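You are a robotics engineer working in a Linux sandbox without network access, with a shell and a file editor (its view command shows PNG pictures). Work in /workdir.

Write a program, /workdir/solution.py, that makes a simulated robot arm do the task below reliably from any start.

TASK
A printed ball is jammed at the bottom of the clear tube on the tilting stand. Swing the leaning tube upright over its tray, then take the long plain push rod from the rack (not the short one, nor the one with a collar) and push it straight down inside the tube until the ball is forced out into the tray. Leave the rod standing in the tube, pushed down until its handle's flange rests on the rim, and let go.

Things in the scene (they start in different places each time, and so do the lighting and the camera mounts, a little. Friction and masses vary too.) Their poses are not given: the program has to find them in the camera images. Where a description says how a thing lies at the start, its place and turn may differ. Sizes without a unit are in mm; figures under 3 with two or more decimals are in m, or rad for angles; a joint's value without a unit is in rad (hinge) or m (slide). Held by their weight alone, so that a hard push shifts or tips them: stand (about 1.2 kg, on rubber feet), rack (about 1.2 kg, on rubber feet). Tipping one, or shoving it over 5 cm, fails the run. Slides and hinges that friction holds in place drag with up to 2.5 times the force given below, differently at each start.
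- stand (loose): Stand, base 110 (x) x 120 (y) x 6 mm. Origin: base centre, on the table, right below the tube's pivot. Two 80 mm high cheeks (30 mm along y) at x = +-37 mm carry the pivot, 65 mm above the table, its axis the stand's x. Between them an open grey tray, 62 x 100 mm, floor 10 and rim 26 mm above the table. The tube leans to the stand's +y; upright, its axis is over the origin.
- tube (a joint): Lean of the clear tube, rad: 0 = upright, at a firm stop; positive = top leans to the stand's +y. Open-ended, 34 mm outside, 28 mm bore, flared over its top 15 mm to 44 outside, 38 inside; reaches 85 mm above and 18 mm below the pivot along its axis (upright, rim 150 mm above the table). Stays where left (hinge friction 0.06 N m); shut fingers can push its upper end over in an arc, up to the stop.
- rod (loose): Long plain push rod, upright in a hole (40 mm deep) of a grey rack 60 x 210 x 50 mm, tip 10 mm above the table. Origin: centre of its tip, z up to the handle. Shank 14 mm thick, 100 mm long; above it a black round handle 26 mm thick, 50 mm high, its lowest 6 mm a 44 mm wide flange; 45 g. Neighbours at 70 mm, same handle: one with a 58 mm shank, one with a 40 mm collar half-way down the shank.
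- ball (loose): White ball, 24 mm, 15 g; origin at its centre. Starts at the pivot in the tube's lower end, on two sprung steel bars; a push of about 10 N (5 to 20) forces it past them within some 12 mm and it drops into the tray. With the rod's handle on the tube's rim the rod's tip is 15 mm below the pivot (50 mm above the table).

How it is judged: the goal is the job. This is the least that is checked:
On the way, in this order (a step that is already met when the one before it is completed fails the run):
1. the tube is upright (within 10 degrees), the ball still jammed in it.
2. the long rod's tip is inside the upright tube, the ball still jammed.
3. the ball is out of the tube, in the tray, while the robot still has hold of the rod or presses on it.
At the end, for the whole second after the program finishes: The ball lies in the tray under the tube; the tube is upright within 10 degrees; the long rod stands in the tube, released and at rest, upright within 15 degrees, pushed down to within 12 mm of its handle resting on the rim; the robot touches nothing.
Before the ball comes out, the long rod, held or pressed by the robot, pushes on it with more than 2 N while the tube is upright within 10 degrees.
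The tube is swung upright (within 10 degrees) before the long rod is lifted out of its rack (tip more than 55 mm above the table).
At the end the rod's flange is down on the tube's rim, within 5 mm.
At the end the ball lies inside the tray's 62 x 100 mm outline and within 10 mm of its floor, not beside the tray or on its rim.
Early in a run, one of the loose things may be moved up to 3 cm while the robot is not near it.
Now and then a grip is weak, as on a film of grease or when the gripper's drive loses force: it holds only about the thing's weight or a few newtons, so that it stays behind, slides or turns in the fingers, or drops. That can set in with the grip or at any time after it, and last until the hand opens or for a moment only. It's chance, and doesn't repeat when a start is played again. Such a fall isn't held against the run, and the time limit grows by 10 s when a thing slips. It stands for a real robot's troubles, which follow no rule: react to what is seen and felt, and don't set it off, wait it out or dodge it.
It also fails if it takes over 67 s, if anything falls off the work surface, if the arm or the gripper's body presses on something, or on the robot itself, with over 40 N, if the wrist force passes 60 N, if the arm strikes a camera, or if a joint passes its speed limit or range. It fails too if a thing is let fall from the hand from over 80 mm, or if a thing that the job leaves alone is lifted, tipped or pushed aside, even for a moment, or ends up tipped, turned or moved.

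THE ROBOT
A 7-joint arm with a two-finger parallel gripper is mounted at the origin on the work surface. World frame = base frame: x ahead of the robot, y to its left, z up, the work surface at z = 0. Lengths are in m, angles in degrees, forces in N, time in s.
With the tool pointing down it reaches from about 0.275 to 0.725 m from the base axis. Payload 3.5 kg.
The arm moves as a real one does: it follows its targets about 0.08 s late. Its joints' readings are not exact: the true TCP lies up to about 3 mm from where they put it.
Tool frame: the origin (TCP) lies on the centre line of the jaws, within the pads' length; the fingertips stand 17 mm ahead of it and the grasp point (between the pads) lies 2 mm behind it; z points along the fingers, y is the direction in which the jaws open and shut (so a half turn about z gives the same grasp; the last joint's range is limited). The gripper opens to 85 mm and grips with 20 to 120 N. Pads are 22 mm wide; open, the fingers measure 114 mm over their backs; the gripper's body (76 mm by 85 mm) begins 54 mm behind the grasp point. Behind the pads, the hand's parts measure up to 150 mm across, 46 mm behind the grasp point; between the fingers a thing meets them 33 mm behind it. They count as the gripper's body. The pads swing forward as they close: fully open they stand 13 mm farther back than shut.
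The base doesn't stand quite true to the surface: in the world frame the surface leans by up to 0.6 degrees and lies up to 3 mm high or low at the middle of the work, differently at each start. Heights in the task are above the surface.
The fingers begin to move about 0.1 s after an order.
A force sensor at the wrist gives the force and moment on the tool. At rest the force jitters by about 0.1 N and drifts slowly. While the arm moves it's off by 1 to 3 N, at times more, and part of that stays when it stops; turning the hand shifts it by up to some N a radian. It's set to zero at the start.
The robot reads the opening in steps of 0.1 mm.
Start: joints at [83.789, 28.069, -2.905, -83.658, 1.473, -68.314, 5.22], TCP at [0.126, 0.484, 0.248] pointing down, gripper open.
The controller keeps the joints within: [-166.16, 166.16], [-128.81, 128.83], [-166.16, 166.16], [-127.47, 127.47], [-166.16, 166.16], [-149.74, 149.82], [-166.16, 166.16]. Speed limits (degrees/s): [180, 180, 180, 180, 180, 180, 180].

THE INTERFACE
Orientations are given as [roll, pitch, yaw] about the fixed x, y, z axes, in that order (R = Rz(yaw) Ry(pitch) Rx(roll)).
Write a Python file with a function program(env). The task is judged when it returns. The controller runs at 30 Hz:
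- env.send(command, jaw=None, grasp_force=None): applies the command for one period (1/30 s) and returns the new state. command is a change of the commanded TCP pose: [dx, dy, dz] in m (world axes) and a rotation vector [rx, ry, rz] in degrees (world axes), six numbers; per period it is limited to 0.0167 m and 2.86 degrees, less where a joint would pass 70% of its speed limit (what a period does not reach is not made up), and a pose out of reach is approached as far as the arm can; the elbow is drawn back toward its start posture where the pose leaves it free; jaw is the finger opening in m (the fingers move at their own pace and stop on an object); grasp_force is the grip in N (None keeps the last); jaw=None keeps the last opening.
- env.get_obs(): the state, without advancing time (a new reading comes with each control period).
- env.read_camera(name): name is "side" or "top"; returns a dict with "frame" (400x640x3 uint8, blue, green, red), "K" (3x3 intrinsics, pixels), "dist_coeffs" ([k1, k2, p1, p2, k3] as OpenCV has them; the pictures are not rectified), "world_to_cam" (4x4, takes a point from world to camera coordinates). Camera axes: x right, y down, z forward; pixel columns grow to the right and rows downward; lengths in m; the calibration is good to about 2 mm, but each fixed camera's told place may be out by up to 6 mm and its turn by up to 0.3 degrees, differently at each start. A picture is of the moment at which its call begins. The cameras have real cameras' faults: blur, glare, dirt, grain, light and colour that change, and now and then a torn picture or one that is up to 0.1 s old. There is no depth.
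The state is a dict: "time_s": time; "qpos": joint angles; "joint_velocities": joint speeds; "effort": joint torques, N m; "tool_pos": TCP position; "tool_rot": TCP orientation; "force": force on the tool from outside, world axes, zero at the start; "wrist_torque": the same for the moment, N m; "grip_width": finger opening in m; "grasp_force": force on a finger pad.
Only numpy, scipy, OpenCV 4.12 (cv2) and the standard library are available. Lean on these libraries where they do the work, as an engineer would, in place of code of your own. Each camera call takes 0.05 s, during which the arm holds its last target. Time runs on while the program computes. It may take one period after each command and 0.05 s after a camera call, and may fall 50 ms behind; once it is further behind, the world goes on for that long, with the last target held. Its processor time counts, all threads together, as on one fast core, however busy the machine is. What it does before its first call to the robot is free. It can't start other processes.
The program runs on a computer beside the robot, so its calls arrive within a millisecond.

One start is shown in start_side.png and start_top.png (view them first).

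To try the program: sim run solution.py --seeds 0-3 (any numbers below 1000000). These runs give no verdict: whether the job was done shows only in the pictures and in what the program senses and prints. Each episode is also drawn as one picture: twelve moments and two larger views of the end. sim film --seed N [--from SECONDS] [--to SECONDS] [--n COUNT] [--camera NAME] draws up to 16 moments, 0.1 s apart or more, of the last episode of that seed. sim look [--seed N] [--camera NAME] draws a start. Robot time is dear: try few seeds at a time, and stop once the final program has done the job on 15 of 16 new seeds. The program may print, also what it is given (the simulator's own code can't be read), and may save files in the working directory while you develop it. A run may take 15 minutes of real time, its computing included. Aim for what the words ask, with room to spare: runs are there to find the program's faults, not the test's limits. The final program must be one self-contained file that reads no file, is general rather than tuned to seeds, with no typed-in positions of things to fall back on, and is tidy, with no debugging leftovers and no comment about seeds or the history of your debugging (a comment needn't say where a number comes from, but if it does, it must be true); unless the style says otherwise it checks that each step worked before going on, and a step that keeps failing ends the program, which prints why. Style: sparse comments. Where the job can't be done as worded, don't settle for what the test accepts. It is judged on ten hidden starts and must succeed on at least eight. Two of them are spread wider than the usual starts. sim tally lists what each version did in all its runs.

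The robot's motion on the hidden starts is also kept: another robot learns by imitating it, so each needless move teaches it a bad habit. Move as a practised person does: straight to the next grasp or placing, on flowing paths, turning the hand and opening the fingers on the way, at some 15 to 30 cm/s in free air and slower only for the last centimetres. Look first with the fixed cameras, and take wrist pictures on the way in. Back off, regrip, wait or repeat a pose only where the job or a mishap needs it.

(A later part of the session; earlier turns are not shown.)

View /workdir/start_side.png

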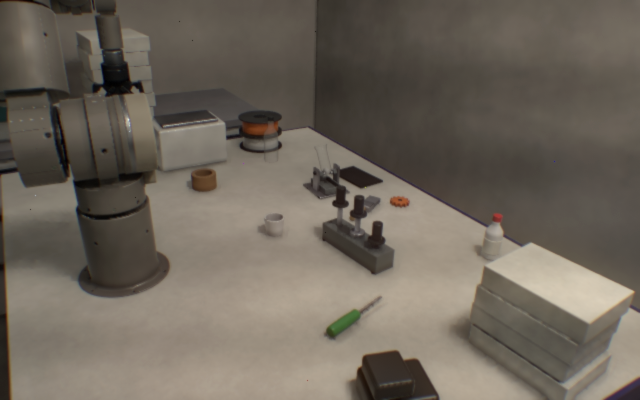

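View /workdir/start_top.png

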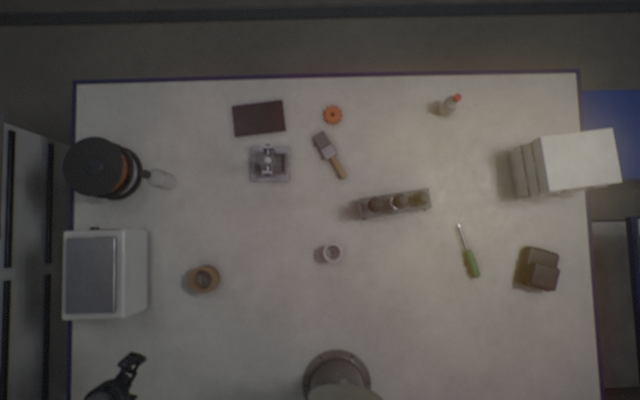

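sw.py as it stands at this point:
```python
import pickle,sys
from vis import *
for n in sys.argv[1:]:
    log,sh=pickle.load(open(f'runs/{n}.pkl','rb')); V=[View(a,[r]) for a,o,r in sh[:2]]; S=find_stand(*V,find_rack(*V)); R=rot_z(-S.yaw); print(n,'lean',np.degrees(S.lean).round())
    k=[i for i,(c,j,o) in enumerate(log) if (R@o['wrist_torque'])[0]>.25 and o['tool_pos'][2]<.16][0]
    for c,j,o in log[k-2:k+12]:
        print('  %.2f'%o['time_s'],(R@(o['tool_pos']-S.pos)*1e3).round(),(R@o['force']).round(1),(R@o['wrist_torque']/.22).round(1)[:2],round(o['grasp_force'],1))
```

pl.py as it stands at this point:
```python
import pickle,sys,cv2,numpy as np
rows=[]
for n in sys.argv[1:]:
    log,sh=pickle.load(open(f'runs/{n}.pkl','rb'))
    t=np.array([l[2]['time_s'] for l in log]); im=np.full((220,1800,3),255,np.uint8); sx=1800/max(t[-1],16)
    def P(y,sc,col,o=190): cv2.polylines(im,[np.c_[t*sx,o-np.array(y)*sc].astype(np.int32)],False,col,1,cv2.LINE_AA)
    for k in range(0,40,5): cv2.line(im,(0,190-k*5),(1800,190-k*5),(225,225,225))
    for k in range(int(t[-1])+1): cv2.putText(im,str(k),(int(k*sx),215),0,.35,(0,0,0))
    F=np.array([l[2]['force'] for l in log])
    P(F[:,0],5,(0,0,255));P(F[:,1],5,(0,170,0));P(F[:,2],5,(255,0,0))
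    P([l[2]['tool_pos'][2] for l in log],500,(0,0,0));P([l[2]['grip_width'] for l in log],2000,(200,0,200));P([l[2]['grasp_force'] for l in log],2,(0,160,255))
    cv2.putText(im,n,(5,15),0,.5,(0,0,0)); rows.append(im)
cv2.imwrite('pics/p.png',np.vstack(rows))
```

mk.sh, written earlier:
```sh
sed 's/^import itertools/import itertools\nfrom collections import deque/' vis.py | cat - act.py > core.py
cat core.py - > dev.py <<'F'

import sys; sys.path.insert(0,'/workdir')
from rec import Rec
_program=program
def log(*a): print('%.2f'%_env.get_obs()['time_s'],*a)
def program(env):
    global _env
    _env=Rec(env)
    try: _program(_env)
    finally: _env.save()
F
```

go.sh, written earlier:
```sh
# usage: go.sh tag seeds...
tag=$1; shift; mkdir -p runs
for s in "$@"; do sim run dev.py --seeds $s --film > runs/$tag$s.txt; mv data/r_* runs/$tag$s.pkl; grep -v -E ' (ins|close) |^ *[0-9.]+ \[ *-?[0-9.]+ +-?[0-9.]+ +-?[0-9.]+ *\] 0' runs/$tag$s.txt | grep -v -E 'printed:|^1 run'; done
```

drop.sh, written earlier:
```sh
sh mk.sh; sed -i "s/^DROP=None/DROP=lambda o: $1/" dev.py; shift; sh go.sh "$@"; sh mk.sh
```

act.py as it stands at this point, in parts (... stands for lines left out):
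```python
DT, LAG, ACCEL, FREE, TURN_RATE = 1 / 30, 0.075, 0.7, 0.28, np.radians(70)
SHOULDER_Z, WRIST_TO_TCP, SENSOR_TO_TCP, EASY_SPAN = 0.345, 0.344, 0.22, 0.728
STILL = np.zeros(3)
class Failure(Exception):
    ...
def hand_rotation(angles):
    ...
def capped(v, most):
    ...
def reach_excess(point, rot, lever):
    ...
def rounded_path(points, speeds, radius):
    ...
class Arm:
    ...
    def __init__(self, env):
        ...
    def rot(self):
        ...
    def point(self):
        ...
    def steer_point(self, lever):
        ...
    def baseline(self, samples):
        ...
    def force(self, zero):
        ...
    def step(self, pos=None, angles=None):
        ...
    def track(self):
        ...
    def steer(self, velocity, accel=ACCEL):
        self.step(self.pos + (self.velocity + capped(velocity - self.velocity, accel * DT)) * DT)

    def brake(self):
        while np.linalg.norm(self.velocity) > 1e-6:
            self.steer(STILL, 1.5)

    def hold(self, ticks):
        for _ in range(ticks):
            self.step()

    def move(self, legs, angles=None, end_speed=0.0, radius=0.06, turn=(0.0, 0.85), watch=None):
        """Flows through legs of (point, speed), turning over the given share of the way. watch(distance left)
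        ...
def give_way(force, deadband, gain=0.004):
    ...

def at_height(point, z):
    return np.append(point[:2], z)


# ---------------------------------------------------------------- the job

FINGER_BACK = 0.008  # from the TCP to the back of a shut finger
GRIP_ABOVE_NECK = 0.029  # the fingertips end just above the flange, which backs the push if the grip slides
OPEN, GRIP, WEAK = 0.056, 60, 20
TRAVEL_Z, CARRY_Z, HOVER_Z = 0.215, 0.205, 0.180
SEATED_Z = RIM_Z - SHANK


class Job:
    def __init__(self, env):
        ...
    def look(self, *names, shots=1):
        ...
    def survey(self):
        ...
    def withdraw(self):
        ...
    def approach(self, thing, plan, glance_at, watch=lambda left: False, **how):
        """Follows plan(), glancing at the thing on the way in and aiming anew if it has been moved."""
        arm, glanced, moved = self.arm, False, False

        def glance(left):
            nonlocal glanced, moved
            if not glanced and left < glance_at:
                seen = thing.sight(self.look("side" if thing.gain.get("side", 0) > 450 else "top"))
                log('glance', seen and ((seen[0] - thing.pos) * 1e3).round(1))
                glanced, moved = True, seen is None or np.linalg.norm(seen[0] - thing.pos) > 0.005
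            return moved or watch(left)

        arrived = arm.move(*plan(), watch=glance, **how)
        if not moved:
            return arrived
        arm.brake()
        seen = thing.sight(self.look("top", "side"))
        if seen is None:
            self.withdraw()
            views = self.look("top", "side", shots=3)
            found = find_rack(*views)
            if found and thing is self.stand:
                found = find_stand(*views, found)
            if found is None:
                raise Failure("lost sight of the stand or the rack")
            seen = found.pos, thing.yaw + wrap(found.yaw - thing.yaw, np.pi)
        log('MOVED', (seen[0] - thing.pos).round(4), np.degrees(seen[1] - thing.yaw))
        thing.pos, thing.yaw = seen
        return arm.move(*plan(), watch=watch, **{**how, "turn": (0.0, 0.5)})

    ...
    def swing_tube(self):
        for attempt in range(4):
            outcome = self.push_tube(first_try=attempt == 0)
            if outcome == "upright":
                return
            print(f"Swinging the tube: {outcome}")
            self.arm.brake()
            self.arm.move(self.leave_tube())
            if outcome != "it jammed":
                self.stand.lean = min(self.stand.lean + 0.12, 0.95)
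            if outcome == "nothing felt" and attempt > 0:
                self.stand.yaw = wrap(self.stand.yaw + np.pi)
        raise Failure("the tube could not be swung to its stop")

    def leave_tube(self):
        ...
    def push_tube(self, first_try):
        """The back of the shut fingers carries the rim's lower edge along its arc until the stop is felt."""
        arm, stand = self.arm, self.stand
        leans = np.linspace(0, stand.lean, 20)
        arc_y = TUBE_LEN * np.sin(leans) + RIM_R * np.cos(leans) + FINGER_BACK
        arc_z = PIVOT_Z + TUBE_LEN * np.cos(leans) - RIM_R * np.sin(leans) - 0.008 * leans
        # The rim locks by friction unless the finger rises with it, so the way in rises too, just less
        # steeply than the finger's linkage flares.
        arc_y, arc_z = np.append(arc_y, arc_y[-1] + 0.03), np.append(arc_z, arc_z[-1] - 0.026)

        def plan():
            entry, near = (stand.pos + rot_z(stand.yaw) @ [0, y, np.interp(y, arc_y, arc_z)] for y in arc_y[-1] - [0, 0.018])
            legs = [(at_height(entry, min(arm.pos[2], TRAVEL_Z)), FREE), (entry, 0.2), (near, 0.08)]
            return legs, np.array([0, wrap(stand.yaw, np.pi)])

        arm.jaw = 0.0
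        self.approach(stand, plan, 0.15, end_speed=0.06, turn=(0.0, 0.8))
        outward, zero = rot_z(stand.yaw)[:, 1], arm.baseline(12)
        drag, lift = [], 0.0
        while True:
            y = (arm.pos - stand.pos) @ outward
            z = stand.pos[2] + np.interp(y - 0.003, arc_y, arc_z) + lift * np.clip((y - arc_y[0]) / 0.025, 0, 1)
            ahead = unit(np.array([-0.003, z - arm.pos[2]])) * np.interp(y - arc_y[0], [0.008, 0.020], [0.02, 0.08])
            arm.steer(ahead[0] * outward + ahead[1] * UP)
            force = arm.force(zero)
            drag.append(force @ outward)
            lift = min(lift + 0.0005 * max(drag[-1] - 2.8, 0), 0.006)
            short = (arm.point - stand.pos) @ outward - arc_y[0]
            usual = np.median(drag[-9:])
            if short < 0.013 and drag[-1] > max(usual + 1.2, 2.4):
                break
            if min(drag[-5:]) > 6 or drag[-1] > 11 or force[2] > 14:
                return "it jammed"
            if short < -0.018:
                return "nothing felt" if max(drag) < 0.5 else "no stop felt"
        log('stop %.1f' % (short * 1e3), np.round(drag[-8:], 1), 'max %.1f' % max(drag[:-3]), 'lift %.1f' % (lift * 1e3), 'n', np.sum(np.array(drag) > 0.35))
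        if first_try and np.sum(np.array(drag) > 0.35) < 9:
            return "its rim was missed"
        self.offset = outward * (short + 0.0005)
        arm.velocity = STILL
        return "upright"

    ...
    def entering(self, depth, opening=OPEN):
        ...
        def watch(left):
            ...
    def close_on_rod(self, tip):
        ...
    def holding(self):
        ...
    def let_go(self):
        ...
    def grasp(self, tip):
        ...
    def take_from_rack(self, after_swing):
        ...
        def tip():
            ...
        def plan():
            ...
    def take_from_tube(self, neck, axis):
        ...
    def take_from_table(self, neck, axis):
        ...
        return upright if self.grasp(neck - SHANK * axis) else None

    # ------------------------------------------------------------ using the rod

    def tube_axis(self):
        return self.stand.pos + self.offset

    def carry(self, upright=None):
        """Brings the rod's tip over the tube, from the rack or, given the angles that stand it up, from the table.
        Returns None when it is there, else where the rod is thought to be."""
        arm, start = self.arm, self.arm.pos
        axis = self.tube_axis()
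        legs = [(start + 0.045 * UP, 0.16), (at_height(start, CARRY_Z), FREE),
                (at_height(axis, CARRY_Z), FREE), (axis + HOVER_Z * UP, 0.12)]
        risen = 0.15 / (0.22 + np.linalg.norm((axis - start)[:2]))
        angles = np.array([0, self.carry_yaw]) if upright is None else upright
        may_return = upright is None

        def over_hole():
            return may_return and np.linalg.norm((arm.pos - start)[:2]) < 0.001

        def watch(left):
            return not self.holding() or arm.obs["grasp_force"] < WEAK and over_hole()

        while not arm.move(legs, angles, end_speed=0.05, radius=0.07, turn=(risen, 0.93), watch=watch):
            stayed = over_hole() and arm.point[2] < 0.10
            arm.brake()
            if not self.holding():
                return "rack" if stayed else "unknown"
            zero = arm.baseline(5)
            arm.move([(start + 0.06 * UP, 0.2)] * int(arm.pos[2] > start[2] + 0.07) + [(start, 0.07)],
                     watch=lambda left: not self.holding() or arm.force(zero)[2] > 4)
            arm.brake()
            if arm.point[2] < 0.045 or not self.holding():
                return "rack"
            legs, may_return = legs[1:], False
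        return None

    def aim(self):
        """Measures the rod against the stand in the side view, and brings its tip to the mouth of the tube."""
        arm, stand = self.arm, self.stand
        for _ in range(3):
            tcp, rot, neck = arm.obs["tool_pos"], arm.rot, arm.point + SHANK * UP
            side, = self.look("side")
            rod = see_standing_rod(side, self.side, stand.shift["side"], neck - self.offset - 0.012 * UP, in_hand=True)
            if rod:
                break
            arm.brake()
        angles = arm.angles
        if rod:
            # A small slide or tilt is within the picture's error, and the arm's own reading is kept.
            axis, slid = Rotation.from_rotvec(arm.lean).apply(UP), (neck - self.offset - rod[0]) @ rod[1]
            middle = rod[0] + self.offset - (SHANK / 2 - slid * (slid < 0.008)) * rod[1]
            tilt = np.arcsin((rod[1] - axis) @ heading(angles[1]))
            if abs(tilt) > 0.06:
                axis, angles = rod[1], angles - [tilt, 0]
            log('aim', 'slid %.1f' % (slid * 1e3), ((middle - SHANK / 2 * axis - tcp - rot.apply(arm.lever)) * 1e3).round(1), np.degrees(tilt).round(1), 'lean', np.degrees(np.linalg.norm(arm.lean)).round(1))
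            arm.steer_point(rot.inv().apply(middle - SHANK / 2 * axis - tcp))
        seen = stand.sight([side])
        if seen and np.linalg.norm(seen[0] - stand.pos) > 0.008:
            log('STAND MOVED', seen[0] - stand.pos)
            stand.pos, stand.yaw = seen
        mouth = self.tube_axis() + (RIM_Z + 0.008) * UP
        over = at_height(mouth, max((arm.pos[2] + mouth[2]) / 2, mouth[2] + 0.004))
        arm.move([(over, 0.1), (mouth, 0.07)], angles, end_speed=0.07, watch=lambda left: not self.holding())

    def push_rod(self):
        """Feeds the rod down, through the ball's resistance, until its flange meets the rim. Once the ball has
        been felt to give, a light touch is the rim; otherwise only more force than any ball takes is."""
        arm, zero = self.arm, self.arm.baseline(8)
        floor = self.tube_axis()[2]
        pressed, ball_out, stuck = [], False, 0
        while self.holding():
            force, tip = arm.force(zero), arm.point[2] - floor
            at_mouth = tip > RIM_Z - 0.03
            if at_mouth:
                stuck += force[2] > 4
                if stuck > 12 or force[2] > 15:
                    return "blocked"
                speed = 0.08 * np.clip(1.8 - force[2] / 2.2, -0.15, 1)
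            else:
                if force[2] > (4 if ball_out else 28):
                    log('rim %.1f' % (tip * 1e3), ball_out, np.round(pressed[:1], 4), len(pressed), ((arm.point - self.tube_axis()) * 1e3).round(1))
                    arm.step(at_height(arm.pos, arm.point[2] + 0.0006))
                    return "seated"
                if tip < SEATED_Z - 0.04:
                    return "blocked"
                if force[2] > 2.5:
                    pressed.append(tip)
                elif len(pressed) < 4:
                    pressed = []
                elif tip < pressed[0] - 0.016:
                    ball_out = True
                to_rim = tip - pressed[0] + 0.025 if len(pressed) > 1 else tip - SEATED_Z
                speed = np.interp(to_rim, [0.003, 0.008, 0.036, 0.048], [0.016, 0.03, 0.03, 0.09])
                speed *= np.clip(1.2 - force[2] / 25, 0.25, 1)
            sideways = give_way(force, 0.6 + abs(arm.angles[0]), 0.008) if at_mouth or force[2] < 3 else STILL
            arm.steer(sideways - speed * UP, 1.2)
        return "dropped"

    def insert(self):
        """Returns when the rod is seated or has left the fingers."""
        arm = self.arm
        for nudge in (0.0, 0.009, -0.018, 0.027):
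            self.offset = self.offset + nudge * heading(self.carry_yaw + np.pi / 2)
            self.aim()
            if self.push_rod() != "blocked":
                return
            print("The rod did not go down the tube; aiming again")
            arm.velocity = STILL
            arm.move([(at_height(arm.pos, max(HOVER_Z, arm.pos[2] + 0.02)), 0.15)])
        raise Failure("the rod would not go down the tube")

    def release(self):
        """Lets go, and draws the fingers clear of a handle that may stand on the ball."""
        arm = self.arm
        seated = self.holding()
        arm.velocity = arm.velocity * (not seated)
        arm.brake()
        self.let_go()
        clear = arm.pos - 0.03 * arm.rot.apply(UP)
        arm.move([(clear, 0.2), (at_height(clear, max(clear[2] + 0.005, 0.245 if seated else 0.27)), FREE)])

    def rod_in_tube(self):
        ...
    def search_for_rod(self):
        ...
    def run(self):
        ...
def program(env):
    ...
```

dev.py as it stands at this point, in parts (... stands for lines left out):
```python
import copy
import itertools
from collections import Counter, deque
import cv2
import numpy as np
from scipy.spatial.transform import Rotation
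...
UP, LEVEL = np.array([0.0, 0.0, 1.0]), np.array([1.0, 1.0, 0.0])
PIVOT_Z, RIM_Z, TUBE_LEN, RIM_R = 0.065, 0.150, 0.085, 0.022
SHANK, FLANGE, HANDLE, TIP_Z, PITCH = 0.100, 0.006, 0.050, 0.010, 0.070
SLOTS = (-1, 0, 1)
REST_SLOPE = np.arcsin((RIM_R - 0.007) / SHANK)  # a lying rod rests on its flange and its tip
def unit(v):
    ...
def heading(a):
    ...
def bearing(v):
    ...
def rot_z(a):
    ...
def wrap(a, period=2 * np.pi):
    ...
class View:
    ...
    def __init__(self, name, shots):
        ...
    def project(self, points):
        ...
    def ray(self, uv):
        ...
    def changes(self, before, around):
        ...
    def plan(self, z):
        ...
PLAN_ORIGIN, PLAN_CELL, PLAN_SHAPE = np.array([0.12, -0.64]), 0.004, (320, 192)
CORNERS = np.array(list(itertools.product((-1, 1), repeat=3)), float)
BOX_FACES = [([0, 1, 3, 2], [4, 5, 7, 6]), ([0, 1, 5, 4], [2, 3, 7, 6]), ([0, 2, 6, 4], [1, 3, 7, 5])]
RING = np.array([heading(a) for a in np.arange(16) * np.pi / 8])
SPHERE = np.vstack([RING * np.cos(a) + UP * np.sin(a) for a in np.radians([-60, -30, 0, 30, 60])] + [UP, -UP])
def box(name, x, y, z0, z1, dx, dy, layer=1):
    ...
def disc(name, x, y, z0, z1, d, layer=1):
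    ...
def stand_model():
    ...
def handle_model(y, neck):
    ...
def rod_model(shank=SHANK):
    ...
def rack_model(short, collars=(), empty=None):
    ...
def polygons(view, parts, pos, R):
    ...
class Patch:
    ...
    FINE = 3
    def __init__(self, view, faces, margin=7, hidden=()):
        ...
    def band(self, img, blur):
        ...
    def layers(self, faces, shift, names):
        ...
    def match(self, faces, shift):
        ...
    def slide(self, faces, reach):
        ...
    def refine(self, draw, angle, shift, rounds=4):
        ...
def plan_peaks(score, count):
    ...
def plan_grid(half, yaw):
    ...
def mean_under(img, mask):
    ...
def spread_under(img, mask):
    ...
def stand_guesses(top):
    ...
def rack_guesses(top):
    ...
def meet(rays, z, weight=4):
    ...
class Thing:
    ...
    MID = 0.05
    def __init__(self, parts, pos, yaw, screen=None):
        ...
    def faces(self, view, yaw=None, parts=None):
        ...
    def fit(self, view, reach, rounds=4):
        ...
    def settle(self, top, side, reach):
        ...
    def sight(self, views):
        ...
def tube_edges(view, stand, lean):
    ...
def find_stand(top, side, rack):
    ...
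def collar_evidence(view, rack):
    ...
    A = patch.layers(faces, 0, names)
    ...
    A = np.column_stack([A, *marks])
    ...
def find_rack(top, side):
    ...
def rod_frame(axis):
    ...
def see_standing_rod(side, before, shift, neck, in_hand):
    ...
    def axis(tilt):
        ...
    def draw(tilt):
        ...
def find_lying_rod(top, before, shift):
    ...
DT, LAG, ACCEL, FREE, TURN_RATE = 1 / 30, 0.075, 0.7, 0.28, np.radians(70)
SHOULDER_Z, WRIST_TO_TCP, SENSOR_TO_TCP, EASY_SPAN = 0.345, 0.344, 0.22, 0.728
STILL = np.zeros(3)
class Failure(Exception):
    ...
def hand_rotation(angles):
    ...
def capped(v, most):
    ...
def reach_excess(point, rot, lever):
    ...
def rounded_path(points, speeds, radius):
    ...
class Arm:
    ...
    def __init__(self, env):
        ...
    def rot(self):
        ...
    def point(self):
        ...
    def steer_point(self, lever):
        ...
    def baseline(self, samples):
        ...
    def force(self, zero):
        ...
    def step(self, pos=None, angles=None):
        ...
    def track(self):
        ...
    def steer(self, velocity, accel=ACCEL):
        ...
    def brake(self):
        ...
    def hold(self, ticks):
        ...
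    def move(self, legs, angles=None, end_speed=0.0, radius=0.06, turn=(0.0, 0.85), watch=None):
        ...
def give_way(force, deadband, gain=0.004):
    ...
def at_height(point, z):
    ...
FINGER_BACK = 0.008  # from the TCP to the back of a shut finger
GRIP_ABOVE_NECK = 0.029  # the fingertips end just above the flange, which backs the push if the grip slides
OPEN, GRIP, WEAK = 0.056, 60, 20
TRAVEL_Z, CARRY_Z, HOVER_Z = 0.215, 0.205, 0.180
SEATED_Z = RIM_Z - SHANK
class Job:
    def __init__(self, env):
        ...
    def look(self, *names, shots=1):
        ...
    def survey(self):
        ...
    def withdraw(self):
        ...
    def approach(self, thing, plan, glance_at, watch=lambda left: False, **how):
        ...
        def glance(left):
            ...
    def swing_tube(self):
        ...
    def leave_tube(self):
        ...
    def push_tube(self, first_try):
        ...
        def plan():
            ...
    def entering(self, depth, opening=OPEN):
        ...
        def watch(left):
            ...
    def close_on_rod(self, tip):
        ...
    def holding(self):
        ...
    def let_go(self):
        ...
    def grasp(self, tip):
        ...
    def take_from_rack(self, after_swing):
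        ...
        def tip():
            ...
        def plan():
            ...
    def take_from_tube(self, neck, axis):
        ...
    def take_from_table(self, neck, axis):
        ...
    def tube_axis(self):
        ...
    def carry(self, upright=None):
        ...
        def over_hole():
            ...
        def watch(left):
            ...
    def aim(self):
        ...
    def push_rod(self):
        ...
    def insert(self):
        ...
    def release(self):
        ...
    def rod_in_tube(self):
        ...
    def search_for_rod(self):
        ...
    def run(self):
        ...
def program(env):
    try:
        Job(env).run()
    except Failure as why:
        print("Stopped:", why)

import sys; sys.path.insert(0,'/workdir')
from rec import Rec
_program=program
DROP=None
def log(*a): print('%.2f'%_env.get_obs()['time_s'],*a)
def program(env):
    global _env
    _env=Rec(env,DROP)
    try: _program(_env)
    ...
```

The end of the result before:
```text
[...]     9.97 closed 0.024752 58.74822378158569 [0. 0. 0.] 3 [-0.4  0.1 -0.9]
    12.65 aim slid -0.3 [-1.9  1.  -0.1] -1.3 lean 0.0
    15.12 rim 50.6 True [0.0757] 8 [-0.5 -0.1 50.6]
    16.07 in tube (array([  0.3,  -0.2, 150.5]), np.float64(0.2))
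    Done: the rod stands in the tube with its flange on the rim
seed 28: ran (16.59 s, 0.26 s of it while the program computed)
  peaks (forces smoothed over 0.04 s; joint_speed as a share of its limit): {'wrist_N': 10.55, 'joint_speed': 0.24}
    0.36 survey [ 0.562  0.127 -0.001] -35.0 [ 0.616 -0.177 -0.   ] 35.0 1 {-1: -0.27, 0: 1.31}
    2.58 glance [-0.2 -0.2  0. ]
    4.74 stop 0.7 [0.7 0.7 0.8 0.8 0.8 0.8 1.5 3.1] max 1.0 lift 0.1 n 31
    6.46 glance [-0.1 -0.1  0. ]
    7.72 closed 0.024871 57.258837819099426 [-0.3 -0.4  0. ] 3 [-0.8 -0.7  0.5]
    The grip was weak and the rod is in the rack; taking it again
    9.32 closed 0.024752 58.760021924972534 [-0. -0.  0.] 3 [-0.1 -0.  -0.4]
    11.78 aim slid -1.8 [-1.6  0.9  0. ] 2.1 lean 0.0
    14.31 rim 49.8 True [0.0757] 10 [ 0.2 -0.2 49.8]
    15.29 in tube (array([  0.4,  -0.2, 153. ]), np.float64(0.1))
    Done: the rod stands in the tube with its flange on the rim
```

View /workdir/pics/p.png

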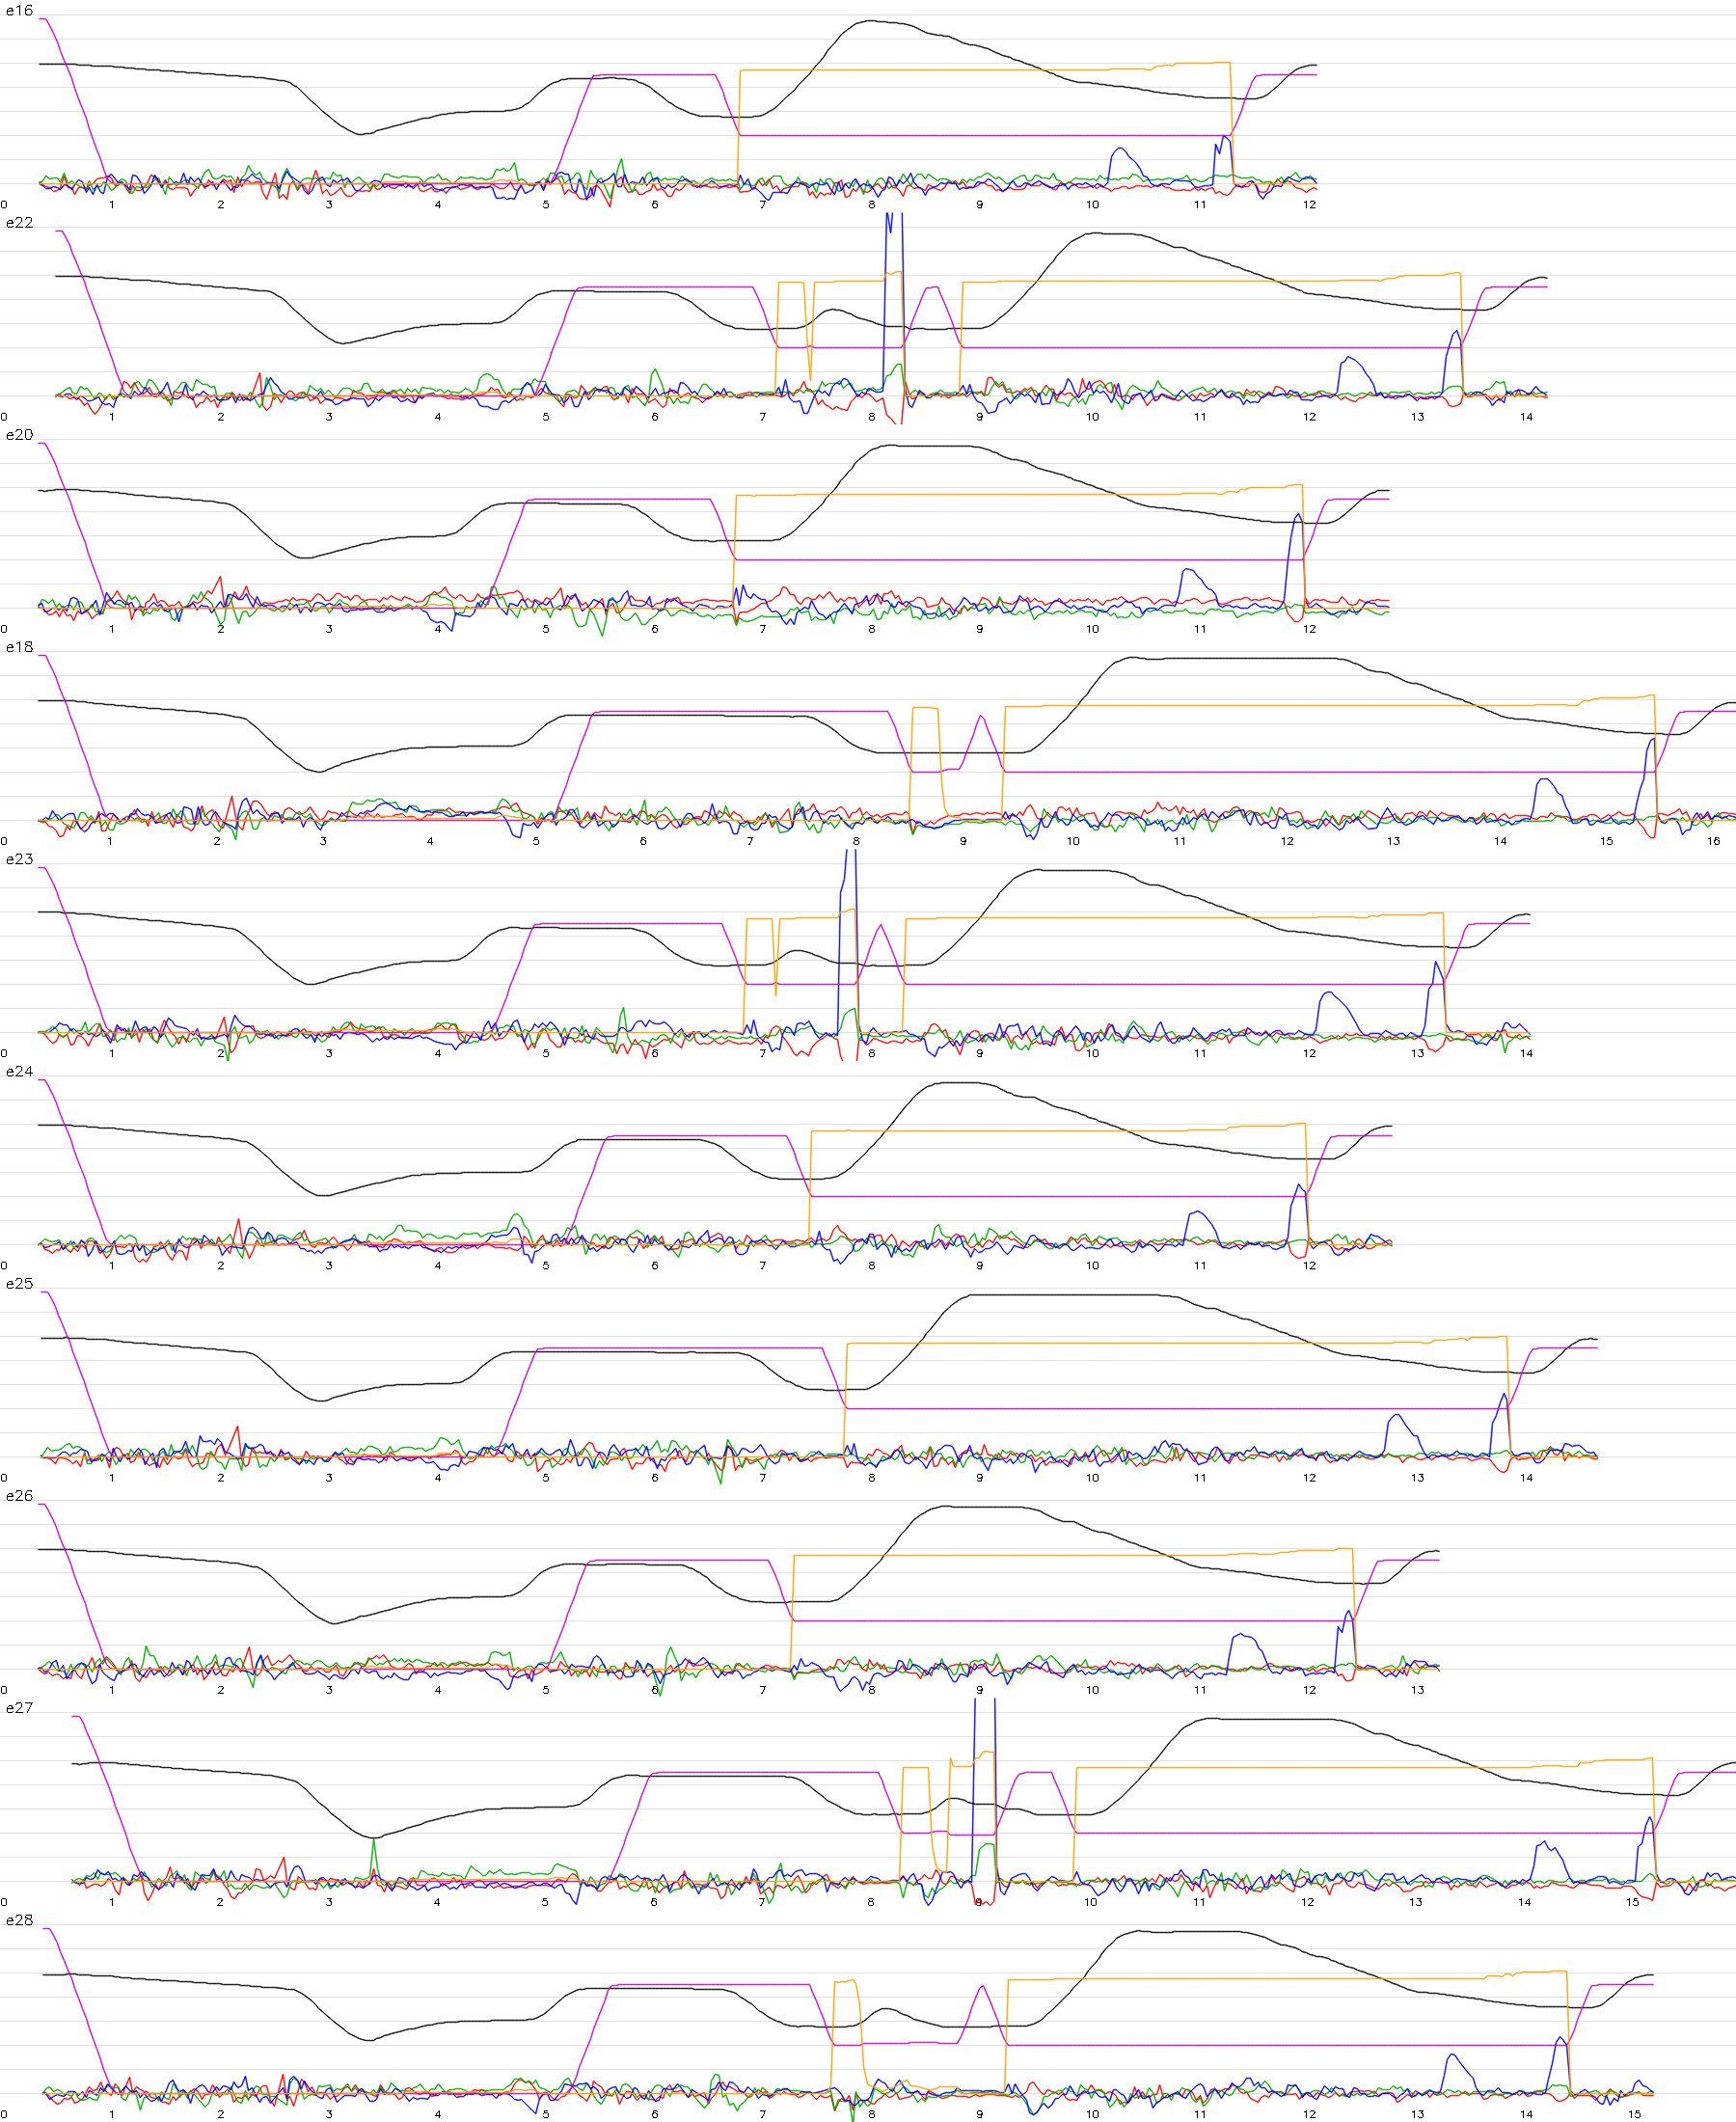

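```bash
cd /workdir; python3 sw.py e27 | head -8; python3 - <<'E'
s=open('act.py').read()
def rep(a,b):
    global s
    assert a in s,a
    s=s.replace(a,b)
rep("FINGER_BACK = 0.008","FINGER_BACK = 0.009")
i=s.index("            zero = arm.baseline(5)\n            arm.move([(start + 0.06");j=s.index("            legs, may_return = legs[1:], False")
s=s[:i]+'''            if self.put_back(start):
                return "rack"
'''+s[j:]
rep('''    def carry(self, upright=None):''','''    def put_back(self, bottom):
        """Lowers the rod into its hole, slowly wherever a rod that has slid could touch. True if it is in."""
        arm, zero = self.arm, self.arm.baseline(8)
        while self.holding() and arm.pos[2] > bottom[2] + 0.008:
            if arm.force(zero)[2] > 4:
                arm.relieve()
                return arm.point[2] < bottom[2] + 0.036
            height = arm.pos[2] - bottom[2]
            arm.steer(-UP * (0.08 if arm.obs["grasp_force"] < WEAK else np.interp(height, [0.08, 0.11], [0.025, 0.15])), 1.5)
        arm.brake()
        return True

    def carry(self, upright=None):''')
rep('''    def hold(self, ticks):''','''    def relieve(self):
        """Stops dead and takes the load off whatever the steered point has met below it."""
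        self.step(at_height(self.pos, self.point[2] + 0.0006))
        self.velocity = STILL

    def hold(self, ticks):''')
rep("arm.step(at_height(arm.pos, arm.point[2] + 0.0006))","arm.relieve()")
rep('''                if stuck > 12 or force[2] > 15:
                    return "blocked"
                speed = 0.08 * np.clip(1.8 - force[2] / 2.2, -0.15, 1)''','''                if stuck > 12 or force[2] > 12:
                    arm.relieve()
                    return "blocked"
                speed = np.interp(tip - RIM_Z, [-0.012, -0.002], [0.09, 0.04]) * np.clip(1.8 - force[2] / 2.2, -0.15, 1)''')
rep("[(over, 0.1), (mouth, 0.07)], angles, end_speed=0.07","[(over, 0.1), (mouth, 0.06)], angles, end_speed=0.04")
rep('''            arm.velocity = STILL
            arm.move([(at_height(arm.pos, max(HOVER_Z''','''            arm.brake()
            arm.move([(at_height(arm.pos, max(HOVER_Z''')
rep('''        arm.velocity = arm.velocity * (not seated)
''','')
open('act.py','w').write(s)
E
sed -i "s/^_program=program/_program=program\nSHOVE=None\n_survey=Job.survey\ndef _s(self):\n    _survey(self)\n    if SHOVE: t=getattr(self,SHOVE[0]); t.pos=t.pos+np.array(SHOVE[1]); t.yaw+=SHOVE[2]\nJob.survey=_s/" mk.sh
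sh drop.sh "o['tool_pos'][1]>0 and o['tool_pos'][2]<.255" f 29 | grep -v drawn
sh drop.sh "o['tool_pos'][2]>.165" f 30 | grep -v drawn
sh drop.sh "o['tool_pos'][2]>.30" f 31 | grep -v drawn
sh drop.sh "o['tool_pos'][1]>-.06" f 32 8| grep -v drawn
sh mk.sh; sed -i "s/^SHOVE=None/SHOVE=('stand',[.02,.022,0],.15)/" dev.py; sh go.sh f 33 | grep -v drawn
sh mk.sh; sed -i "s/^SHOVE=None/SHOVE=('rack',[-.028,.01,0],-.12)/" dev.py; sh go.sh f 34 | grep -v drawn; sh mk.sh;  python3 pl.py f29 f30 f31 f32 f8 f33 f34
```

View /workdir/pics/p.png

```text
e27 lean 43.0
  3.38 [ -2. 104.  90.] [-0.2  0.5 -1. ] [ 0.1 -0. ] 0.0
  3.42 [ -2. 101.  88.] [-0.9  0.5 -0.4] [0.7 0.1] 0.0
  3.45 [ -2. 100.  88.] [-0.8  9.   1.1] [5.9 0.2] 0.0
  3.48 [-3. 98. 90.] [-1.8  2.   1.1] [2.1 0.3] 0.0
  3.52 [-2. 96. 92.] [-0.8 -0.9  0.4] [-0.   0.3] 0.0
  3.55 [-2. 94. 94.] [-1.8 -1.6  0.2] [-0.3  0.3] 0.0
  3.58 [-1. 92. 96.] [-0.  -0.4 -1.1] [-0.1  0. ] 0.0
seed 29: ran (13.29 s, 0.23 s of it while the program computed)
  peaks (forces smoothed over 0.04 s; joint_speed as a share of its limit): {'wrist_N': 4.55, 'joint_speed': 0.25}
    0.33 survey [ 0.476  0.185 -0.001] -0.0 [ 0.395 -0.25   0.   ] -23.0 -1 {0: -0.23, 1: 1.76}
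    1.88 glance [-0.1 -0.2 -0. ]
    3.77 stop 5.8 [0.9 1.  1.  1.  1.  0.9 2.3 2.8] max 1.2 lift 0.0 n 28
    5.86 glance [-0.3 -0.4  0. ]
    7.29 closed 0.024752 58.543755412101746 [-1.1  0.1  0. ] 8 [-0.8  0.   2.9]
    10.01 aim slid -6.0 [ 4.5 -2.1  0. ] -0.3 lean 0.0
    FORCED DROP 11.0083 [0.471 0.195 0.252]
    11.99 in tube (array([ -5.1,   2.4, 147.5]), np.float64(3.8))
    Done: the rod stands in the tube with its flange on the rim
seed 30: ran (17.01 s, 0.24 s of it while the program computed)
  peaks (forces smoothed over 0.04 s; joint_speed as a share of its limit): {'wrist_N': 14.74, 'joint_speed': 0.23}
    0.34 survey [ 0.447  0.133 -0.   ] 4.0 [ 0.447 -0.245 -0.   ] -12.0 -1 {0: -0.08, 1: 0.88}
    1.89 glance [ 0.1  0.3 -0. ]
    4.03 stop 6.4 [0.9 0.9 0.9 1.  0.9 0.9 0.9 2.7] max 2.6 lift 0.0 n 33
    5.91 glance [ 0.1 -0.   0. ]
    7.14 closed 0.024752 58.76535773277283 [-0.1  0.   0. ] 3 [-0.1  0.1  0.5]
    FORCED DROP 7.5083 [ 0.446 -0.237  0.172]
    The grip was weak and the rod is in the rack; taking it again
    9.54 closed 0.024633000000000002 58.76043677330017 [-0.  0.  0.] 3 [ 0.   0.1 -0.2]
    12.03 aim slid -3.1 [ 1.1 -0.5  0. ] -0.9 lean 0.0
    14.72 rim 48.7 True [0.0739] 7 [ 0.5  1.2 48.7]
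    15.71 in tube (array([  1.1,  -0.5, 151.2]), np.float64(0.6))
    Done: the rod stands in the tube with its flange on the rim
seed 31: stopped at 18.67 s: the arm or the gripper's body pressed on something with over 40 N (gripper body on tube_c16) (18.67 s, 0.8 s of it while the program computed)
  peaks (forces smoothed over 0.04 s; joint_speed as a share of its limit): {'wrist_N': 35.34, 'joint_speed': 0.36}
    0.35 survey [ 0.652  0.089 -0.001] -27.0 [ 0.546 -0.192 -0.001] 29.0 0 {-1: 1.27, 1: -0.11}
    2.77 glance [-0.2 -0.3  0. ]
    5.30 stop -3.0 [1.2 1.3 1.3 1.3 1.5 1.5 1.4 3.2] max 1.5 lift 0.2 n 41
    6.65 glance [0.1 0.1 0. ]
    8.02 closed 0.024752 58.84471893310547 [-0.7 -0.6  0. ] 6 [-1.2 -0.2  5.8]
    The grip was weak and the rod is in the rack; taking it again
    9.15 closed 0.024752 58.57131063938141 [-0.1 -0.   0. ] 3 [-0.6  0.3  2.1]
    FORCED DROP 10.05 [ 0.514 -0.129  0.306]
    11.17 in tube None
    11.32 in tube None
    14.40 in tube None
    14.55 in tube None
    The rod is not in the tube; looking for it
    14.85 in rack -0.06714672
    15.40 table [15. 34.] [-66. -34.]
seed 32: ran (27.87 s, 0.73 s of it while the program computed)
  peaks (forces smoothed over 0.04 s; joint_speed as a share of its limit): {'wrist_N': 7.29, 'joint_speed': 0.7}
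    0.33 survey [0.488 0.208 0.   ] -28.0 [ 0.646 -0.166  0.   ] 10.0 1 {-1: -0.15, 0: 1.51}
    2.24 glance [-0.8 -1.8  0. ]
    4.78 stop -5.4 [1.1 1.1 1.  1.  1.  0.9 0.9 2.5] max 2.0 lift 0.0 n 42
    6.86 glance [-0.2 -0.1 -0. ]
    8.29 closed 0.024752 58.3985710144043 [-1.5 -0.8  0. ] 9 [-0.7 -0.5 -1.3]
    FORCED DROP 9.925 [ 0.584 -0.055  0.335]
    11.04 in tube None
    11.19 in tube None
    14.11 in tube None
    14.26 in tube None
    The rod is not in the tube; looking for it
    14.56 in rack -0.25265288
    15.07 table [10. 49.] [-71. -25.]
    20.20 closed 0.024276000000000002 58.25057029724121 [0. 0. 0.] 3 [-0.5 -0.   1.1]
    22.85 aim slid 1.2 [-4.4  2.   0.1] 1.6 lean 0.0
    25.58 rim 53.4 True [0.0794] 11 [-1.1 -4.  53.4]
    26.57 in tube (array([  0.5,  -0.3, 151.2]), np.float64(0.2))
    Done: the rod stands in the tube with its flange on the rim
seed 8: ran (27.53 s, 0.83 s of it while the program computed)
  peaks (forces smoothed over 0.04 s; joint_speed as a share of its limit): {'wrist_N': 7.7, 'joint_speed': 0.71}
    0.33 survey [ 0.452  0.174 -0.001] -3.0 [ 0.438 -0.226 -0.001] -1.0 0 {-1: -0.2, 1: 0.84}
    1.92 glance [0.1 0.1 0. ]
    4.02 stop 6.3 [1.  1.  1.  1.  1.1 1.  1.7 3. ] max 3.8 lift 1.5 n 33
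    6.13 glance [-0.   0.1  0. ]
    7.53 closed 0.024752 58.339741230010986 [-1.5 -0.7  0. ] 8 [-1.  -0.4  1.8]
    FORCED DROP 9.3 [ 0.444 -0.056  0.335]
    10.42 in tube None
    10.57 in tube None
    13.32 in tube None
    13.47 in tube None
    The rod is not in the tube; looking for it
    13.77 in rack -0.25697532
    14.37 table [-35. -16.] [ 46. 156.]
    19.10 closed 0.024276000000000002 58.658287525177 [-0. -0.  0.] 3 [-0.4  0.1  0.2]
    22.92 aim slid -12.0 [-3.7  1.6 -0.2] 1.8 lean 0.0
    25.28 rim 61.7 True [0.0846] 6 [-0.1 -4.  61.7]
    26.23 in tube (array([  0.7,  -0.3, 153.5]), np.float64(2.2))
    Done: the rod stands in the tube with its flange on the rim
seed 33: ran (16.47 s, 0.28 s of it while the program computed)
  peaks (forces smoothed over 0.04 s; joint_speed as a share of its limit): {'wrist_N': 7.86, 'joint_speed': 0.37}
    0.33 survey [ 0.632  0.25  -0.001] -21.0 [ 0.431 -0.2   -0.001] -7.0 1 {-1: 0.94, 0: -0.19}
    2.41 glance [-19.2 -21.3   0. ]
    2.76 MOVED [-0.0198 -0.0213 -0.    ] -7.493771907962779
    4.92 stop 4.0 [1.4 1.5 1.5 1.6 1.7 1.7 1.5 2.9] max 2.4 lift 0.0 n 32
    7.11 glance [-0.1 -0.2  0. ]
    8.41 closed 0.024752 58.632439970970154 [-0.2 -0.   0. ] 3 [-0.1  0.   0.2]
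    11.29 aim slid -5.8 [1.6 1.2 0.1] 1.9 lean 2.8
    14.19 rim 44.7 True [0.0701] 9 [ 0.5  1.  44.7]
    15.18 in tube (array([  2.2,  -1.2, 152. ]), np.float64(0.5))
    Done: the rod stands in the tube with its flange on the rim
seed 34: ran (22.6 s, 0.33 s of it while the program computed)
  peaks (forces smoothed over 0.04 s; joint_speed as a share of its limit): {'wrist_N': 20.98, 'joint_speed': 0.31}
    0.33 survey [0.385 0.239 0.   ] 13.0 [ 0.535 -0.183 -0.   ] -4.0 1 {-1: -0.23, 0: 1.52}
    1.48 glance [-0.1 -0.3  0. ]
    3.38 stop 7.6 [0.6 0.7 0.6 0.6 0.7 0.6 2.2 2.9] max 1.4 lift 0.1 n 28
    5.59 glance None
    9.90 MOVED [ 0.028 -0.01  -0.   ] 6.8706128088725675
    14.73 closed 0.024633000000000002 58.762434124946594 [-0.  0.  0.] 3 [-0.2  0.1  0.1]
    17.68 aim slid 2.5 [ 4.3 -1.6  0. ] -0.6 lean 0.0
    20.35 rim 51.0 True [0.0771] 9 [-0.3  1.2 51. ]
    21.30 in tube (array([ -1.9,   0.7, 150.4]), np.float64(1.6))
    Done: the rod stands in the tube with its flange on the rim
```

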